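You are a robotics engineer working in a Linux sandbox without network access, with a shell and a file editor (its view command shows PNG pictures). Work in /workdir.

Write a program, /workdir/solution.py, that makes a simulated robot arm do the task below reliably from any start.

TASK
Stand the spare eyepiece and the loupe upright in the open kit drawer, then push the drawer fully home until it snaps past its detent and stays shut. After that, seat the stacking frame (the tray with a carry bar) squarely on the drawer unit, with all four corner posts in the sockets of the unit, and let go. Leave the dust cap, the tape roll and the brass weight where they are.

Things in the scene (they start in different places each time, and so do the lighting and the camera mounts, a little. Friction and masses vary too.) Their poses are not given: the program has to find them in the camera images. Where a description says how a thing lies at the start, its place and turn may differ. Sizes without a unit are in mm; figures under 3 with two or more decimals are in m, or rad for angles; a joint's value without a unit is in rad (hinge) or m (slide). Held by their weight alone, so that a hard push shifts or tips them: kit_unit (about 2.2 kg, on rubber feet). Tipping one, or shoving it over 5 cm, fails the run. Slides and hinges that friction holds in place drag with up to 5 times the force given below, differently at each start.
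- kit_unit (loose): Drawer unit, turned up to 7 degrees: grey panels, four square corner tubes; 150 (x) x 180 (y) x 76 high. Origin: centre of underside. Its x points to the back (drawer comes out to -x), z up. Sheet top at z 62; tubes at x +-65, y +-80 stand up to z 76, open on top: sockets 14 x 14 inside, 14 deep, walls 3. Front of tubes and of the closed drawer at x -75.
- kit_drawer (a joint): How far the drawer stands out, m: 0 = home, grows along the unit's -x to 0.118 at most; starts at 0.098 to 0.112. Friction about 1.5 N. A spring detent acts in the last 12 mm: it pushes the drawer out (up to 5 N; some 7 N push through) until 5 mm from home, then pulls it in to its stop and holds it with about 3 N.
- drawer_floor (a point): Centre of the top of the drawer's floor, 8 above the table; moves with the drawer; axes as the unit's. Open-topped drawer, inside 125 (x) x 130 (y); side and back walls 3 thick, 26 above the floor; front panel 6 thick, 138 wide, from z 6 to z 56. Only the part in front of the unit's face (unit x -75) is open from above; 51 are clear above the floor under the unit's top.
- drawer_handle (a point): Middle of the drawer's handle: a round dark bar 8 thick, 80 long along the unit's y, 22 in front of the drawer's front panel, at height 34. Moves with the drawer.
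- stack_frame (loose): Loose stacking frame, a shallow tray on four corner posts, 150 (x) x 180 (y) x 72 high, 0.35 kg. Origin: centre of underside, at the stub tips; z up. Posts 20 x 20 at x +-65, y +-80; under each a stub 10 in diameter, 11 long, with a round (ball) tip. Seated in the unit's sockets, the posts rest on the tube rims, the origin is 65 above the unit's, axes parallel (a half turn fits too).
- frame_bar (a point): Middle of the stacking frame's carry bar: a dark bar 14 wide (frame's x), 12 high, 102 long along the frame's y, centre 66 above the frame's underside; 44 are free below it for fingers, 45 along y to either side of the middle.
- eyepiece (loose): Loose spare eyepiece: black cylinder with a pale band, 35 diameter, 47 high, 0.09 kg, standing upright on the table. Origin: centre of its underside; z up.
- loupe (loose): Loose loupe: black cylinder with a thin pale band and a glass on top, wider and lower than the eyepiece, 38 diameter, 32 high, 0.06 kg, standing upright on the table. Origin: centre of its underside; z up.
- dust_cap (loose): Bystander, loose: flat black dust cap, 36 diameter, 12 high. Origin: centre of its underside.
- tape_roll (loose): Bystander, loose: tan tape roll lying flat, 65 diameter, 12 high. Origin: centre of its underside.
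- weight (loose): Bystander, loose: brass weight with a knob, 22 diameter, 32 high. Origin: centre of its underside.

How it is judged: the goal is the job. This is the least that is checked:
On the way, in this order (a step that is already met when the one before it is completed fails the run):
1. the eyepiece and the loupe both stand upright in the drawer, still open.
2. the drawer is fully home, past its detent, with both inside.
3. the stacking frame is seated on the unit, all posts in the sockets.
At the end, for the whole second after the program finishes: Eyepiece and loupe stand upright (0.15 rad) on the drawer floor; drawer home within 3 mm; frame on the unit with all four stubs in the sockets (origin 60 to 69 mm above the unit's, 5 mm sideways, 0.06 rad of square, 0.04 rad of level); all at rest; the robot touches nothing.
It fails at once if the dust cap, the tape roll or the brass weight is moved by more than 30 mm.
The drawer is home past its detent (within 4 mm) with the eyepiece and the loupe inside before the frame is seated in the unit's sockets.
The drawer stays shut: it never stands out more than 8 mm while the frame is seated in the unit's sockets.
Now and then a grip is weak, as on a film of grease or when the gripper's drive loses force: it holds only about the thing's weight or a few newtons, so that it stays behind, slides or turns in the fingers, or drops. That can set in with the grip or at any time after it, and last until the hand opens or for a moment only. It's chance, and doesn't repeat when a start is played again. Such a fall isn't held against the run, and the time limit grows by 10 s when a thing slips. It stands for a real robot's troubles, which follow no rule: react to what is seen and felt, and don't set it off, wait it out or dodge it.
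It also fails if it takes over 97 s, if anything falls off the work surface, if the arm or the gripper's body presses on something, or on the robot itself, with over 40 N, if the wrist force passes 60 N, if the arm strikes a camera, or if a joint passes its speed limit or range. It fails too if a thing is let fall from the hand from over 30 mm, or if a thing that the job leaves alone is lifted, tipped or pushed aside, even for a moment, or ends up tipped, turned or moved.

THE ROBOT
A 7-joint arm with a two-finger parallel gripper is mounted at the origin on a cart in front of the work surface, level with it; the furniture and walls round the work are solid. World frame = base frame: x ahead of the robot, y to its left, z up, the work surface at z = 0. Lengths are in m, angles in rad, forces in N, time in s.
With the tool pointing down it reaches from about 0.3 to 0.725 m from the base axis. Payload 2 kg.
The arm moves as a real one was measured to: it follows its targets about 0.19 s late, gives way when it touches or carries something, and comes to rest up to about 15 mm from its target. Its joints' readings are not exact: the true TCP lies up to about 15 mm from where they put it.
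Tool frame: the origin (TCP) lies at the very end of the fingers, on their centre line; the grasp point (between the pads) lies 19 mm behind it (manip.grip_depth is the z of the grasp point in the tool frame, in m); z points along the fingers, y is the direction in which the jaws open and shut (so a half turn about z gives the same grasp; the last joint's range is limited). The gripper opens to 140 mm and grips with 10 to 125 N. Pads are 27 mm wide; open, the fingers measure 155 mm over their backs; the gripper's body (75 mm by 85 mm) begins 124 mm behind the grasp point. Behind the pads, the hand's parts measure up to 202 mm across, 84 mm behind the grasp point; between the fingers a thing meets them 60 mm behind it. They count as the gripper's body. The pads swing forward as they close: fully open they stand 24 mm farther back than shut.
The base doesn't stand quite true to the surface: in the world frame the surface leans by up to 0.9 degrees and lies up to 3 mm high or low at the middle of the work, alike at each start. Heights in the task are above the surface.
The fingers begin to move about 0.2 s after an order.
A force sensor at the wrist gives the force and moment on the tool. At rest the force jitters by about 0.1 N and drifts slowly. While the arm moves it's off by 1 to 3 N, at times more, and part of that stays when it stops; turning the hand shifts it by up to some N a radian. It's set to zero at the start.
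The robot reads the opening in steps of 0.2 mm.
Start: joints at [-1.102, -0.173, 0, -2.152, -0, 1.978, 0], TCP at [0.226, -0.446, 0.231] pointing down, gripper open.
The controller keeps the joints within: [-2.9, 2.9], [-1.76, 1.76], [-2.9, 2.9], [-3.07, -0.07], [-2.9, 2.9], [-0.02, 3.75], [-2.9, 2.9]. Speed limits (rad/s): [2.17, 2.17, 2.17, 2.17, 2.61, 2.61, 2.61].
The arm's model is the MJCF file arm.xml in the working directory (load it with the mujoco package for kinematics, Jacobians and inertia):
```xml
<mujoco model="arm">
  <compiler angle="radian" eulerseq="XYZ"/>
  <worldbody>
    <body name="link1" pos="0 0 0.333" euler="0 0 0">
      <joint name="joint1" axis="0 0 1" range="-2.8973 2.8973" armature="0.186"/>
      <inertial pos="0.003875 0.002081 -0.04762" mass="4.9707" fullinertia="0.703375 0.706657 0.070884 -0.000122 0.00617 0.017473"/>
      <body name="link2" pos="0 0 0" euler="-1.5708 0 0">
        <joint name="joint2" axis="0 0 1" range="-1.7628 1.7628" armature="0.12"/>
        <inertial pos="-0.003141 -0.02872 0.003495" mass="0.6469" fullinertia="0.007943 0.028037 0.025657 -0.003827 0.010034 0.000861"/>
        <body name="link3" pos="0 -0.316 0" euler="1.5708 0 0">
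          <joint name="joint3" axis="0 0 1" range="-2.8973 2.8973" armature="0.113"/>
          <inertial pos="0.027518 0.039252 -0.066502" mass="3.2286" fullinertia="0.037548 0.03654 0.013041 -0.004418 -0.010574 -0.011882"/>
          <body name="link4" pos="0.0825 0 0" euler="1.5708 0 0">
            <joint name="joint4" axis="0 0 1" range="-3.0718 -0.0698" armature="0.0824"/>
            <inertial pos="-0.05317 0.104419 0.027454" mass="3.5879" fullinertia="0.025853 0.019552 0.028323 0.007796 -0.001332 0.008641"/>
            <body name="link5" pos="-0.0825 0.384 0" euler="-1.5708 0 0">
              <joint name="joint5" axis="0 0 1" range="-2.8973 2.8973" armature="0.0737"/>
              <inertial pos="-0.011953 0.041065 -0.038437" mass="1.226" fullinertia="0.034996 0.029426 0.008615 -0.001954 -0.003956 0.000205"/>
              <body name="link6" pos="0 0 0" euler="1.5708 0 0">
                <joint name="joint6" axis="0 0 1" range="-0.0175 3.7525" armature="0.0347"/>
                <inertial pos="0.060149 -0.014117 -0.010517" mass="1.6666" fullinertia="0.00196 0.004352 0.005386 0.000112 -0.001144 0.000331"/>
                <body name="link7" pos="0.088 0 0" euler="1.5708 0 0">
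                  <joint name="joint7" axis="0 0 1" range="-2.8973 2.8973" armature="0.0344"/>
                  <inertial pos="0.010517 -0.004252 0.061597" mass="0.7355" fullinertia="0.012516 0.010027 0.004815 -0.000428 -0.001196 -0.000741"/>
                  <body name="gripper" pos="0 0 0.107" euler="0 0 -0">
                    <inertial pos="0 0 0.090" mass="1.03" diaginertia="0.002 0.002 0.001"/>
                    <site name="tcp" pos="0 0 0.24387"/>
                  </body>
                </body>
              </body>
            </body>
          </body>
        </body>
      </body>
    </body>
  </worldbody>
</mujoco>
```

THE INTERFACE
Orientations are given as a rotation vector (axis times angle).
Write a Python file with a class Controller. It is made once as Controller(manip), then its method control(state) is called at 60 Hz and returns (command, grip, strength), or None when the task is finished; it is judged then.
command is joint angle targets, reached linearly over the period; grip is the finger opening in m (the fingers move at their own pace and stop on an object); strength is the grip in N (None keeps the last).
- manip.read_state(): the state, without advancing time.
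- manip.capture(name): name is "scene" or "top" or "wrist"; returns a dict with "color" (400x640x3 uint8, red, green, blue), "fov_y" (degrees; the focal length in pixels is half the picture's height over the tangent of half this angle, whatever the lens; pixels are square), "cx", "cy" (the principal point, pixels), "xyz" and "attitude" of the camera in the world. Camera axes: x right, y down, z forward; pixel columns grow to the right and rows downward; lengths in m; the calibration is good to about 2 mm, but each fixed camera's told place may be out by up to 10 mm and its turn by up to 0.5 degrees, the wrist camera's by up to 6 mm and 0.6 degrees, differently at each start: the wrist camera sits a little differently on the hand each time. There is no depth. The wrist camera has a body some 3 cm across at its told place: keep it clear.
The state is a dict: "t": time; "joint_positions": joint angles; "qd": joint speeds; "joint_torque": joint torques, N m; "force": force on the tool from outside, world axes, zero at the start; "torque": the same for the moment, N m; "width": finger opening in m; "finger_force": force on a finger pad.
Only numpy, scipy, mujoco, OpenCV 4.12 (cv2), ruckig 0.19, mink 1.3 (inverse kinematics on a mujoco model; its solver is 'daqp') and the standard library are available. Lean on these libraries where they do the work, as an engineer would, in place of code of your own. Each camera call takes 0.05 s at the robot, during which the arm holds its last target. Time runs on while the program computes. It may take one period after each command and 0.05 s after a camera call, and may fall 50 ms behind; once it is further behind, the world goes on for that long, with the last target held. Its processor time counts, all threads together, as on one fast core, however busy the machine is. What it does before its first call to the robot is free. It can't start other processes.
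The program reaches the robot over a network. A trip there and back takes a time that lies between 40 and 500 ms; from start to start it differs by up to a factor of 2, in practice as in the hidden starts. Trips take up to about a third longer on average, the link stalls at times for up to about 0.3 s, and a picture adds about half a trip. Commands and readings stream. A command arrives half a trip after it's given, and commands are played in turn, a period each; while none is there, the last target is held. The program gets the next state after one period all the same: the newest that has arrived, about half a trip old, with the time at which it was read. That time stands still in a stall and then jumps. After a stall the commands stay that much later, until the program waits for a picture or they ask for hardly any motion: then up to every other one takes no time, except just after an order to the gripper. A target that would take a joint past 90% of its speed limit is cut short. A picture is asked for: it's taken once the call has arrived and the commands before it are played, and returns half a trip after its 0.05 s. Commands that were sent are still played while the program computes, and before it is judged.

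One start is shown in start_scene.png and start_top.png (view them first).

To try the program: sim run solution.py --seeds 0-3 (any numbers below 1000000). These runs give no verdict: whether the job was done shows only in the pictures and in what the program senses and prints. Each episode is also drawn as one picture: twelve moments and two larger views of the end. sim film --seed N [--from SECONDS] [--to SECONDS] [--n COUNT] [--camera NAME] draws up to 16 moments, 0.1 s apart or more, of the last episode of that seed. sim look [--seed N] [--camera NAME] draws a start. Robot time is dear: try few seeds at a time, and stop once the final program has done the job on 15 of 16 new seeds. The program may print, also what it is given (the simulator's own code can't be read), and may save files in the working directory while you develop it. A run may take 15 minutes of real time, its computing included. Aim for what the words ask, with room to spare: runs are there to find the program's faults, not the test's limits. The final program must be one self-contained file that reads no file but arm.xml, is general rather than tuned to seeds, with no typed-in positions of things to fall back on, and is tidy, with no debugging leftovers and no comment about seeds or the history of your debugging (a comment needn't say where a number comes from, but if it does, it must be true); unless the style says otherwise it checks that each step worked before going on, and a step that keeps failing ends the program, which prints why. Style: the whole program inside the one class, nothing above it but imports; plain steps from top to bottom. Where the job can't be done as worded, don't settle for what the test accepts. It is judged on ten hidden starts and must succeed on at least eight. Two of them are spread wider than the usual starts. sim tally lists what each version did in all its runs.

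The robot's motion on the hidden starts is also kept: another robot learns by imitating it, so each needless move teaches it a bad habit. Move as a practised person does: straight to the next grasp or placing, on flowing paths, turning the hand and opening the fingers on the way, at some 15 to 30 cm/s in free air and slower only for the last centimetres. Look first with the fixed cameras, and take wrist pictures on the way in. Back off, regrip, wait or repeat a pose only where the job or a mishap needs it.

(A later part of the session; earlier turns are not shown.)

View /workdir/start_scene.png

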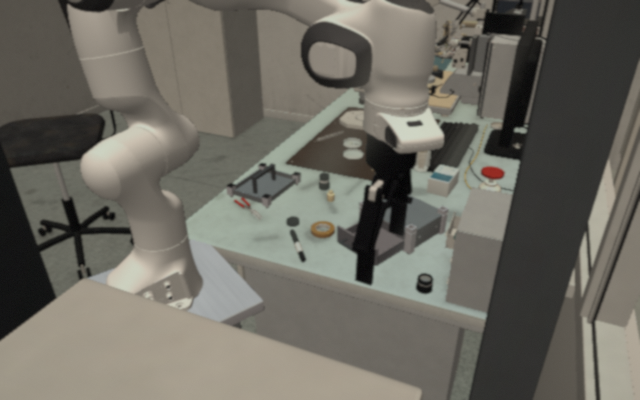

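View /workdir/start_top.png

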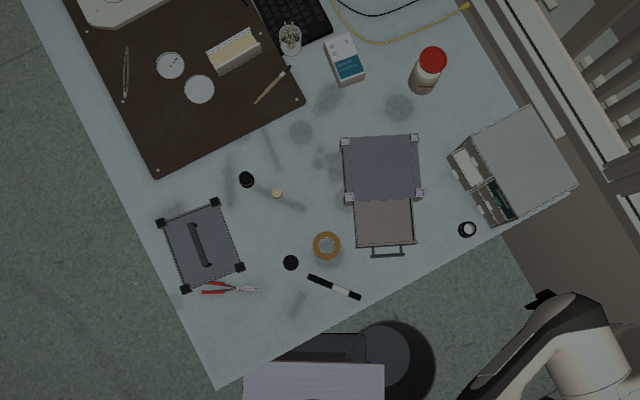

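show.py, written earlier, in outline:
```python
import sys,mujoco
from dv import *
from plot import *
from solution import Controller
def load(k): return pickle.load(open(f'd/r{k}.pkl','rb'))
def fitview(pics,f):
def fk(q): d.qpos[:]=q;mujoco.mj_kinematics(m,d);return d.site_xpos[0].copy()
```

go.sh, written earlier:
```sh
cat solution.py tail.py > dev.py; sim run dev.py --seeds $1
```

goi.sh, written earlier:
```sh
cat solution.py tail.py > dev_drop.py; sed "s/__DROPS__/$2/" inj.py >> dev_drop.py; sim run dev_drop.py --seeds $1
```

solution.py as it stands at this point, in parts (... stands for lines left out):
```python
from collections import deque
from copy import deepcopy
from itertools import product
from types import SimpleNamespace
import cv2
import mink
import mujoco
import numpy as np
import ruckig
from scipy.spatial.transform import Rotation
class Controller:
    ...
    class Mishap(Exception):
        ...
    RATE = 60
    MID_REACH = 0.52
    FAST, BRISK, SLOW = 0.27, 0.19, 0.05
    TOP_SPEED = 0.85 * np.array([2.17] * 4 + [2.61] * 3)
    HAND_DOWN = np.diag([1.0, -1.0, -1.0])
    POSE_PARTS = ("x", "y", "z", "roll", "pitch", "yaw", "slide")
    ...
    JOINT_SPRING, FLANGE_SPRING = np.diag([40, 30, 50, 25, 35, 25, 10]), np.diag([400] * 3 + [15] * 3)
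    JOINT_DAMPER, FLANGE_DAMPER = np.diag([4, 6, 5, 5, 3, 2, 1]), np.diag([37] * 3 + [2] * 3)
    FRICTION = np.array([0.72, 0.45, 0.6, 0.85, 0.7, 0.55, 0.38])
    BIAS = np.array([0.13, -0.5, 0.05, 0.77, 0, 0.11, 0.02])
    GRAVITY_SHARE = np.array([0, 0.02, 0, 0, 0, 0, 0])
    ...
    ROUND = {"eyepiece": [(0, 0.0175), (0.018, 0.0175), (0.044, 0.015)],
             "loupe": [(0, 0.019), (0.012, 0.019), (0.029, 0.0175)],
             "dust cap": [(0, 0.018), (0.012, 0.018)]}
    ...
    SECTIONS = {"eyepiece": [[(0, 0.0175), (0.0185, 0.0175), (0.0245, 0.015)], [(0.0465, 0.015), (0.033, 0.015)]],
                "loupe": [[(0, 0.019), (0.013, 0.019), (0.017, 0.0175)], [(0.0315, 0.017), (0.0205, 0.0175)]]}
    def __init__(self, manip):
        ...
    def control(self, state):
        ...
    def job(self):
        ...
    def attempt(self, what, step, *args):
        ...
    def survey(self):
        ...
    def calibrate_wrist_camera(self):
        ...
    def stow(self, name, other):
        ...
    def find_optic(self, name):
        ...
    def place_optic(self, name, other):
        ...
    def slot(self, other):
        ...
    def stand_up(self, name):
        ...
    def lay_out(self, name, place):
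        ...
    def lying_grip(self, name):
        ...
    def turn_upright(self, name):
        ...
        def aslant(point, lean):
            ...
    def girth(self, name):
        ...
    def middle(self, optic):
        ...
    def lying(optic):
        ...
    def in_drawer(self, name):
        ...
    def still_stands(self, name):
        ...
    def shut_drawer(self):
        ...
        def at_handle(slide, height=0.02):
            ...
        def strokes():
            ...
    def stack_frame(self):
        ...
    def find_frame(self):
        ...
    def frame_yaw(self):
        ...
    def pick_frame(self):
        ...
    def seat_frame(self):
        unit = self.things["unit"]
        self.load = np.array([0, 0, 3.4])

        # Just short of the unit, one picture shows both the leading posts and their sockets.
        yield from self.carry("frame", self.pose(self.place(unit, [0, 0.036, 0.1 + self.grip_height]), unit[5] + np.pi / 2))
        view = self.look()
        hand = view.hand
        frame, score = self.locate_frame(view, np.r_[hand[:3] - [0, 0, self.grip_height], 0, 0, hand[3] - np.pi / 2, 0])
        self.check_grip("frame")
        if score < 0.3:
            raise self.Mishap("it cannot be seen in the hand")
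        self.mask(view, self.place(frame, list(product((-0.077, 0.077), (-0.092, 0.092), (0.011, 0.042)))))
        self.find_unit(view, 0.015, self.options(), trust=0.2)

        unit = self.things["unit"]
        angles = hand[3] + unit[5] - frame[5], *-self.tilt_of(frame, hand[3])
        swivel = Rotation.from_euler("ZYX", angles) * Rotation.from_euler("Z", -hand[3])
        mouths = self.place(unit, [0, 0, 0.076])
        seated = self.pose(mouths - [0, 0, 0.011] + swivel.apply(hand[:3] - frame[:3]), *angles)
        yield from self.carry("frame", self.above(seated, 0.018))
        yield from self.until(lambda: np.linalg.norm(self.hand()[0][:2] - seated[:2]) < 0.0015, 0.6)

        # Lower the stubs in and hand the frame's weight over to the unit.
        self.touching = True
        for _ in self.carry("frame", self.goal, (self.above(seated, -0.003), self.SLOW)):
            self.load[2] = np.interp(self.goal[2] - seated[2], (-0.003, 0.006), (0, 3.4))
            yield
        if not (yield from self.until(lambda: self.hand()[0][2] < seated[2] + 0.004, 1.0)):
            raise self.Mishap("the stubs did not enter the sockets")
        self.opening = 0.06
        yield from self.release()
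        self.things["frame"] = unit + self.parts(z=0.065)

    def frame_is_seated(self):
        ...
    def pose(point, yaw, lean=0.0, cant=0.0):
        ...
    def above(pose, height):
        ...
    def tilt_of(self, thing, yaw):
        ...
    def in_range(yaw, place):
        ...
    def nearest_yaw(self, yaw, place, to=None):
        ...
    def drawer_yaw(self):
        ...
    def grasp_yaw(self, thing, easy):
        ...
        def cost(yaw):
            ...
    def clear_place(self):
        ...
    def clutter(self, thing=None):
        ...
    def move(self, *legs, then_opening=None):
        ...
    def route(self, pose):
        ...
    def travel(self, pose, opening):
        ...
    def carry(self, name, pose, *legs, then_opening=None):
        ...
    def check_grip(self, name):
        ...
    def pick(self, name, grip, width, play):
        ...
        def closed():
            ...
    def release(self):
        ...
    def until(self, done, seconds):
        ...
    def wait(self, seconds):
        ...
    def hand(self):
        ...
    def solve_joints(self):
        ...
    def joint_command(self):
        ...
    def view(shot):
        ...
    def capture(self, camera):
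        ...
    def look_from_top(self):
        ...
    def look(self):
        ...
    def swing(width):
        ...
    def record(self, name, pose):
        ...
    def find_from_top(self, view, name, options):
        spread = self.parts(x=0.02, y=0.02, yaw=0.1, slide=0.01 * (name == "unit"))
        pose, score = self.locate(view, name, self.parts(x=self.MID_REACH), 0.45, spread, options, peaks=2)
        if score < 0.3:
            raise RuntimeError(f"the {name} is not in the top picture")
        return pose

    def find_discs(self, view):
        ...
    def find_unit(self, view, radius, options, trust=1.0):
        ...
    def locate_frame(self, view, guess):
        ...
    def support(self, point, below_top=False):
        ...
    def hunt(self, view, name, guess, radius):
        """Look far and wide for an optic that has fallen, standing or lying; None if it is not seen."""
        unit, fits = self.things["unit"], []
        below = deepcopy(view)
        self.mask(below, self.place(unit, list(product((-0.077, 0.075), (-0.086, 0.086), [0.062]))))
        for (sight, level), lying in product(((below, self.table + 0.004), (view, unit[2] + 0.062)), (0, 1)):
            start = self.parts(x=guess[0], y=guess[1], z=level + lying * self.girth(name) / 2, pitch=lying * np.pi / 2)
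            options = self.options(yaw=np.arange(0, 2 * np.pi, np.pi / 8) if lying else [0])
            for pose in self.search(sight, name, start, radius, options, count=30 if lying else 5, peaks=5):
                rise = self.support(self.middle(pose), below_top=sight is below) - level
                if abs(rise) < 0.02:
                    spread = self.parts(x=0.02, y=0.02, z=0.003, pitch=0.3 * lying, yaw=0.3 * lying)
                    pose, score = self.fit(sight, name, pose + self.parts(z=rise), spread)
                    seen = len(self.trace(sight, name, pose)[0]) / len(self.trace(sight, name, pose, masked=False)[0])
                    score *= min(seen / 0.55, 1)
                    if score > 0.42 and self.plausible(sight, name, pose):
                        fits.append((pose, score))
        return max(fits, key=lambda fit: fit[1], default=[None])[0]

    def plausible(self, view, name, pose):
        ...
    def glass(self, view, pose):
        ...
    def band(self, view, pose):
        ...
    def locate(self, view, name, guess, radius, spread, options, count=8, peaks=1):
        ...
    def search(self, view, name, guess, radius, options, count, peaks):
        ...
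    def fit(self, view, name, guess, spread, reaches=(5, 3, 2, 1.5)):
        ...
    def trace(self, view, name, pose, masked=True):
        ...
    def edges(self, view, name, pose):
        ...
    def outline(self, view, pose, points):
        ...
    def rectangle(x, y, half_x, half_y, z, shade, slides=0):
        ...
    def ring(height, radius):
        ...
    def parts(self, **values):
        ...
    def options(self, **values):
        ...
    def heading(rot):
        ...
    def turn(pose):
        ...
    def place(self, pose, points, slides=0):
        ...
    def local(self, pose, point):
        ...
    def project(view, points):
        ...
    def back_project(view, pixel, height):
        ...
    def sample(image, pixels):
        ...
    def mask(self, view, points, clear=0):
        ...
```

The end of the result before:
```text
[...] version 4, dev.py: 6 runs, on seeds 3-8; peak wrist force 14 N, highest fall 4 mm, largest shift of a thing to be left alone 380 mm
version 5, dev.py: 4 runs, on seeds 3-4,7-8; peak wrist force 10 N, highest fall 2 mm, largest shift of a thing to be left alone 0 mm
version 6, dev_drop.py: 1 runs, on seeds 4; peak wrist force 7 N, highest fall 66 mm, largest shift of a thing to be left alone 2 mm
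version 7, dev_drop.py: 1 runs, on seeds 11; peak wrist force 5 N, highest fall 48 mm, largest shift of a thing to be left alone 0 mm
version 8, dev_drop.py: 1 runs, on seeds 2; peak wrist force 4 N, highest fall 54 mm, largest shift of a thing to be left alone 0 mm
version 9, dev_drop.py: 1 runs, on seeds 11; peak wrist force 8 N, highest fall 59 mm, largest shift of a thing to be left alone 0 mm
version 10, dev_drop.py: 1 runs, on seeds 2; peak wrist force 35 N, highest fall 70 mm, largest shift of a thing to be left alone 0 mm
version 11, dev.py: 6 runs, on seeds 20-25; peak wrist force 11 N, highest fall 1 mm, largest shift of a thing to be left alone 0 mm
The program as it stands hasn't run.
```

```bash
cd /workdir && cat > t2.py <<'E'
from show import *
from types import SimpleNamespace
class K(Controller):
    def plausible(s,view,name,pose):
        r=super().plausible(view,name,pose)
        g=None
        if s.lying(pose):
            inside = list(product([-0.01], np.linspace(-0.011, 0.011, 5), (0.004, 0.011, s.SECTIONS[name][1][0][0] - 0.006)))
            px = s.project(view, s.place(pose, inside))[None]
            g = s.sample(view.grey, px)[s.sample(view.clear, px) > 0.99].round(2)
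        print('   ',pose.round(3),s.local(s.things['unit'],s.middle(pose)).round(3),r,g)
        return r
from itertools import product
for k in('dropB',):
    log,pics,fits=load(k);c=K(SimpleNamespace(read_state=lambda:pics[0]['st'],capture=lambda n:pics[0]));c.survey();n=fits[3]['name']
    c.record(n,fits[3]['pose']);c.things['unit']=fits[4]['pose']
    for f in fits:
        if f['name']=='eyepiece' and f['score']<.6:
            print(k,f['pic'],c.hunt(fitview(pics,f),'eyepiece',f['guess'],.2)); last=f['pic']
            cv2.imwrite('m.png',cv2.resize(cv2.convertScaleAbs(pics[last]['color'][...,::-1],alpha=1.5),None,fx=2,fy=2))
E
python t2.py
```

View /workdir/m.png

```text
    [ 0.585 -0.169  0.037  0.     1.208  6.148  0.   ] [-0.092 -0.025  0.032] True [0.09 0.11 0.14 0.15 0.15 0.16 0.17 0.17 0.17 0.18 0.18 0.16 0.18 0.19]
    [ 0.64  -0.18   0.038  0.     2.001  2.942  0.   ] [-0.077 -0.027  0.016] True [0.19 0.21 0.22 0.23 0.19]
dropB 4 [ 0.6399 -0.1803  0.0379  0.      2.0005  2.9424  0.    ]
dropB 6 None
dropB 8 None
dropB 10 None
```

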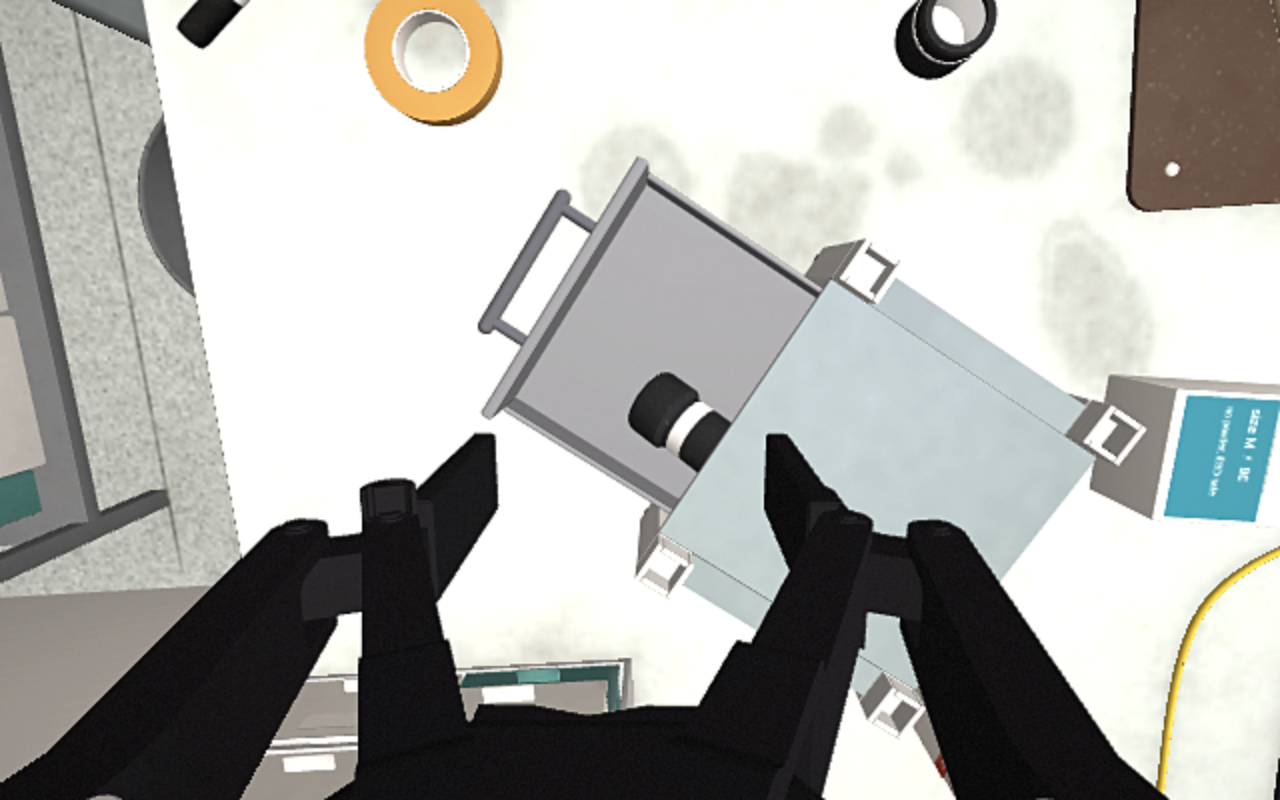

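```bash
cd /workdir && cat > t2.py <<'E'
from show import *
from types import SimpleNamespace
class K(Controller):
    def fit(s,view,name,*a,**k):
        r=super().fit(view,name,*a,**k)
        if getattr(s,'v',0) and r[1]>.3:
            seen = len(s.trace(view, name, r[0])[0]) / len(s.trace(view, name, r[0], masked=False)[0])
            print('   ',r[0].round(3),round(r[1],2),round(seen,2),s.plausible(view,name,r[0]))
        return r
for k in('dropB','dropC'):
    log,pics,fits=load(k);c=K(SimpleNamespace(read_state=lambda:pics[0]['st'],capture=lambda n:pics[0]));c.survey();n=fits[3]['name']
    c.record(n,fits[3]['pose']);c.things['unit']=fits[4]['pose'];c.v=1
    for f in fits:
        if f['name']=='eyepiece' and f['score']<.6:
            print(k,f['pic'],c.hunt(fitview(pics,f),'eyepiece',f['guess'],.2)); last=f['pic']
E
python t2.py
```

```text
    [ 0.63  -0.181  0.021  0.     0.     0.     0.   ] 0.54 0.26 True
    [ 0.585 -0.169  0.037  0.     1.208  6.148  0.   ] 0.43 0.7 True
    [ 0.64  -0.18   0.038  0.     2.001  2.942  0.   ] 0.48 0.62 True
dropB 4 [ 0.6399 -0.1803  0.0379  0.      2.0005  2.9424  0.    ]
dropB 6 None
    [ 0.637 -0.238  0.006  0.     0.     0.     0.   ] 0.42 0.42 True
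dropB 8 None
    [ 0.637 -0.238  0.006  0.     0.     0.     0.   ] 0.43 0.44 True
dropB 10 None
    [ 0.592 -0.16   0.019  0.     0.     0.     0.   ] 0.31 0.94 True
    [ 0.633 -0.084  0.005  0.     0.     0.     0.   ] 0.45 0.43 False
    [ 0.604 -0.166  0.038  0.     1.586  2.673  0.   ] 0.34 0.92 False
    [ 0.583 -0.156  0.037  0.     1.509  5.803  0.   ] 0.74 0.51 True
    [ 0.444 -0.173  0.024  0.     1.738 -0.094  0.   ] 0.35 1.0 False
    [ 0.434 -0.157  0.022  0.     1.642  3.373  0.   ] 0.32 1.0 False
    [ 0.604 -0.167  0.038  0.     1.587  2.666  0.   ] 0.34 0.92 False
dropC 4 [ 0.5833 -0.1557  0.0367  0.      1.5089  5.8034  0.    ]
    [0.666 0.045 0.006 0.    0.    0.    0.   ] 0.35 1.0 False
    [ 0.584 -0.155  0.036  0.     1.509  5.802  0.   ] 0.71 0.46 True
    [ 0.539 -0.136  0.036  0.     1.397  3.044  0.   ] 0.33 1.0 False
    [ 0.541 -0.108  0.035  0.     1.406  3.052  0.   ] 0.35 1.0 False
dropC 6 [ 0.5843 -0.1553  0.0364  0.      1.509   5.8019  0.    ]
    [0.666 0.045 0.006 0.    0.    0.    0.   ] 0.36 1.0 False
    [0.672 0.055 0.023 0.    1.252 4.271 0.   ] 0.32 1.0 False
    [ 0.584 -0.155  0.037  0.     1.506  5.798  0.   ] 0.71 0.46 True
    [ 0.539 -0.136  0.036  0.     1.39   3.05   0.   ] 0.33 1.0 False
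    [ 0.541 -0.108  0.035  0.     1.408  3.043  0.   ] 0.34 1.0 False
dropC 8 [ 0.5843 -0.1553  0.0366  0.      1.5056  5.798   0.    ]
    [0.666 0.045 0.006 0.    0.    0.    0.   ] 0.35 1.0 False
    [0.672 0.055 0.023 0.    1.255 4.278 0.   ] 0.32 1.0 False
    [ 0.584 -0.155  0.037  0.     1.506  5.804  0.   ] 0.72 0.46 True
    [ 0.539 -0.136  0.036  0.     1.407  3.049  0.   ] 0.34 1.0 False
    [ 0.541 -0.108  0.035  0.     1.416  3.041  0.   ] 0.34 1.0 False
dropC 10 [ 0.5842 -0.1553  0.0365  0.      1.5057  5.8036  0.    ]
```

```bash
cd /workdir && python - <<'E'
s=open('solution.py').read()
a="""            options = self.options(yaw=np.arange(0, 2 * np.pi, np.pi / 8) if lying else [0])
"""
b="""            options = self.options(pitch=(0, -0.4), yaw=np.arange(0, 2 * np.pi, np.pi / 8)) if lying else self.options()
"""
assert a in s; s=s.replace(a,b)
a="""        if score < 0.3:
            raise RuntimeError(f"the {name} is not in the top picture")"""
assert a in s; s=s.replace(a,a.replace('0.3','0.25'))
open('solution.py','w').write(s)
E
sed -i "s/for k in('dropB','dropC')/for k in('dropA','dropB','dropC')/; s/and r\[1\]>.3:/and r[1]>.42:/" t2.py; time python t2.py
```

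```text
    [ 0.58   0.122  0.026  0.     1.543 -0.123  0.   ] 0.72 1.0 True
    [ 0.58   0.122  0.025  0.     1.526 -0.121  0.   ] 0.71 1.0 True
    [ 0.58   0.121  0.025  0.     1.082 -0.051  0.   ] 0.42 1.0 False
    [ 0.58   0.121  0.024  0.     1.504 -0.121  0.   ] 0.67 1.0 True
    [0.58  0.122 0.025 0.    1.526 6.161 0.   ] 0.7 1.0 True
    [0.382 0.064 0.027 0.    0.884 1.114 0.   ] 0.42 0.75 False
dropA 6 [ 0.5798  0.1215  0.0255  0.      1.5426 -0.1225  0.    ]
    [ 0.581  0.121  0.025  0.     1.513 -0.118  0.   ] 0.77 1.0 True
    [0.581 0.121 0.025 0.    1.513 6.164 0.   ] 0.77 1.0 True
    [ 0.583  0.121  0.026  0.     1.232 -0.101  0.   ] 0.42 1.0 True
    [0.583 0.121 0.026 0.    1.197 6.106 0.   ] 0.43 1.0 True
    [ 0.581  0.12   0.026  0.     1.526 -0.056  0.   ] 0.46 1.0 True
dropA 8 [ 0.5812  0.1208  0.0249  0.      1.5125 -0.1179  0.    ]
    [ 0.63  -0.181  0.021  0.     0.     0.     0.   ] 0.54 0.26 True
    [ 0.591 -0.171  0.037  0.     0.959 -0.052  0.   ] 0.75 0.67 True
    [ 0.585 -0.169  0.037  0.     1.208  6.148  0.   ] 0.43 0.7 True
    [ 0.591 -0.171  0.037  0.     0.959  6.229  0.   ] 0.76 0.67 True
dropB 4 [ 0.591  -0.1707  0.0368  0.      0.959   6.2288  0.    ]
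    [ 0.592 -0.171  0.037  0.     0.947 -0.051  0.   ] 0.74 0.73 True
    [ 0.592 -0.171  0.037  0.     0.945  6.227  0.   ] 0.75 0.72 True
dropB 6 [ 0.592  -0.1708  0.0366  0.      0.9455  6.2274  0.    ]
    [ 0.592 -0.171  0.036  0.     0.945 -0.052  0.   ] 0.75 0.73 True
    [ 0.592 -0.171  0.036  0.     0.946  6.226  0.   ] 0.75 0.72 True
dropB 8 [ 0.5921 -0.1708  0.0365  0.      0.9447 -0.0524  0.    ]
    [ 0.637 -0.238  0.006  0.     0.     0.     0.   ] 0.43 0.44 True
    [ 0.592 -0.171  0.036  0.     0.95  -0.06   0.   ] 0.75 0.74 True
    [ 0.592 -0.171  0.036  0.     0.952  6.22   0.   ] 0.72 0.74 True
dropB 10 [ 0.5919 -0.1708  0.0363  0.      0.9505 -0.0599  0.    ]
    [ 0.633 -0.084  0.005  0.     0.     0.     0.   ] 0.45 0.43 False
    [ 0.583 -0.156  0.037  0.     1.509  5.803  0.   ] 0.74 0.51 True
    [ 0.584 -0.156  0.037  0.     1.392  5.808  0.   ] 0.7 0.47 True
dropC 4 [ 0.5833 -0.1557  0.0367  0.      1.5089  5.8034  0.    ]
    [ 0.584 -0.155  0.036  0.     1.509  5.802  0.   ] 0.71 0.46 True
    [ 0.586 -0.156  0.037  0.     1.262  5.838  0.   ] 0.61 0.45 True
dropC 6 [ 0.5843 -0.1553  0.0364  0.      1.509   5.8019  0.    ]
    [ 0.584 -0.155  0.037  0.     1.506  5.798  0.   ] 0.71 0.46 True
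    [ 0.585 -0.156  0.037  0.     1.283  5.844  0.   ] 0.66 0.44 True
dropC 8 [ 0.5843 -0.1553  0.0366  0.      1.5056  5.798   0.    ]
    [ 0.584 -0.155  0.037  0.     1.506  5.804  0.   ] 0.72 0.46 True
    [ 0.586 -0.156  0.037  0.     1.263  5.84   0.   ] 0.62 0.44 True
dropC 10 [ 0.5842 -0.1553  0.0365  0.      1.5057  5.8036  0.    ]

real	0m16.731s
user	0m17.238s
sys	0m0.064s
```

```bash
cd /workdir && sh go.sh 24-24; sh goi.sh 2 "loupe=40,frame=110"
```

```text
seed 24: ran (28.49 s, 0.86 s of it while the program computed)
  peaks (forces smoothed over 0.04 s; joint_speed as a share of its limit): {'wrist_N': 11.22, 'joint_speed': 0.69}
  printed:
    seat err [-0.7  0.3  3. ] F [-1.9  0.6  3.3]
    frame rel [ 0.0003 -0.0039  0.0632] [-0.0141 -0.0101  0.0007] True
    Done: both optics stand in the shut drawer and the frame is seated.
    log 337253 mount [-0.0038 -0.0041 -0.0015] top [ 0.0105 -0.0235  0.0095]
    unit0.58 fram0.55 pads0.51 loup0.85 unit0.71 loup0.85 eyep0.82 unit0.64 eyep0.86 loup0.82 unit0.71 fram0.69 fram0.55 unit0.63 fram0.64
    unit [array([ 0.6825, -0.1361,  0.0115, -0.0231, -0.0064,  0.0168,  0.1053])] moves [ 1.9  1.5  1.3 -0.5 -0.2] [  -0.1   -1.3   -0.5   -0.4 -105.5] [ 2.1 -3.3  0.1 -7.1  0. ]
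    eyepiece [-127.   35.    7.] loupe [-128.  -28.    7.] weak ticks 2
seed 24 drawn, picture: /workdir/pics/film_27_24.png
1 run
seed 2: ran (70.86 s, 7.52 s of it while the program computed)
  peaks (forces smoothed over 0.04 s; joint_speed as a share of its limit): {'wrist_N': 8.67, 'joint_speed': 0.55}
  printed:
      seen eyepiece 2.7 [ 0.4417 -0.2566  0.0054  0.      0.      0.      0.    ]
      seen eyepiece 7.9 [ 0.5589 -0.1886  0.0196 -0.0255 -0.0151 -0.0903  0.    ]
      seen loupe 9.6 [0.6709 0.0471 0.0083 0.     0.     0.     0.    ]
    INJECT drop loupe 11.6833
    Trying to stow the loupe, at 12.4 s: it slipped from the fingers.
      seen loupe 13.6 [ 0.7014 -0.0655  0.0258  0.      1.5797  0.0432  0.    ]
      seen loupe 17.3 [ 0.7005 -0.065   0.0244  0.      1.5837  0.0557  0.    ]
      seen loupe 27.3 [0.5904 0.0123 0.026  0.     1.5843 1.5547 0.    ]
      seen loupe 37.3 [0.5958 0.0353 0.009  0.     0.     0.     0.    ]
      seen loupe 43.1 [ 0.5651 -0.1266  0.0211 -0.0256 -0.0201 -0.0918  0.    ]
    INJECT drop frame 53.2833
    Trying to seat the frame, at 53.9 s: it slipped from the fingers.
    seat err [-0.6  1.1  5.4] F [-1.2  2.5  1.3]
    frame rel [ 0.0006 -0.003   0.0641] [-0.009  0.01   0.   ] True
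    Done: both optics stand in the shut drawer and the frame is seated.
    log 327156 mount [ 0.0047  0.0019 -0.0011] top [-0.0005 -0.0136  0.0054]
    unit0.48 fram0.59 pads0.57 eyep0.80 unit0.65 eyep0.82 loup0.78 loup0.26 loup0.72 loup0.68 loup0.75 unit0.53 loup0.81 eyep0.77 unit0.63 fram0.69 fram0.23 fram0.21 fram0.30 fram0.37 fram0.54 fram0.65 unit0.55 fram0.59
    unit [array([ 0.6832, -0.17  ,  0.0129, -0.0255, -0.0151, -0.0903,  0.106 ])] moves [ 1.6  1.5  1.4 -1.5  0.1] [   0.3   -1.9   -0.7   -1.  -106.2] [-0.2 -0.5 -1.2 -1.7  0. ]
    eyepiece [-124.  -30.    9.] loupe [-123.   33.   12.] weak ticks 15
seed 2 drawn, picture: /workdir/pics/film_28_2.png
1 run
```

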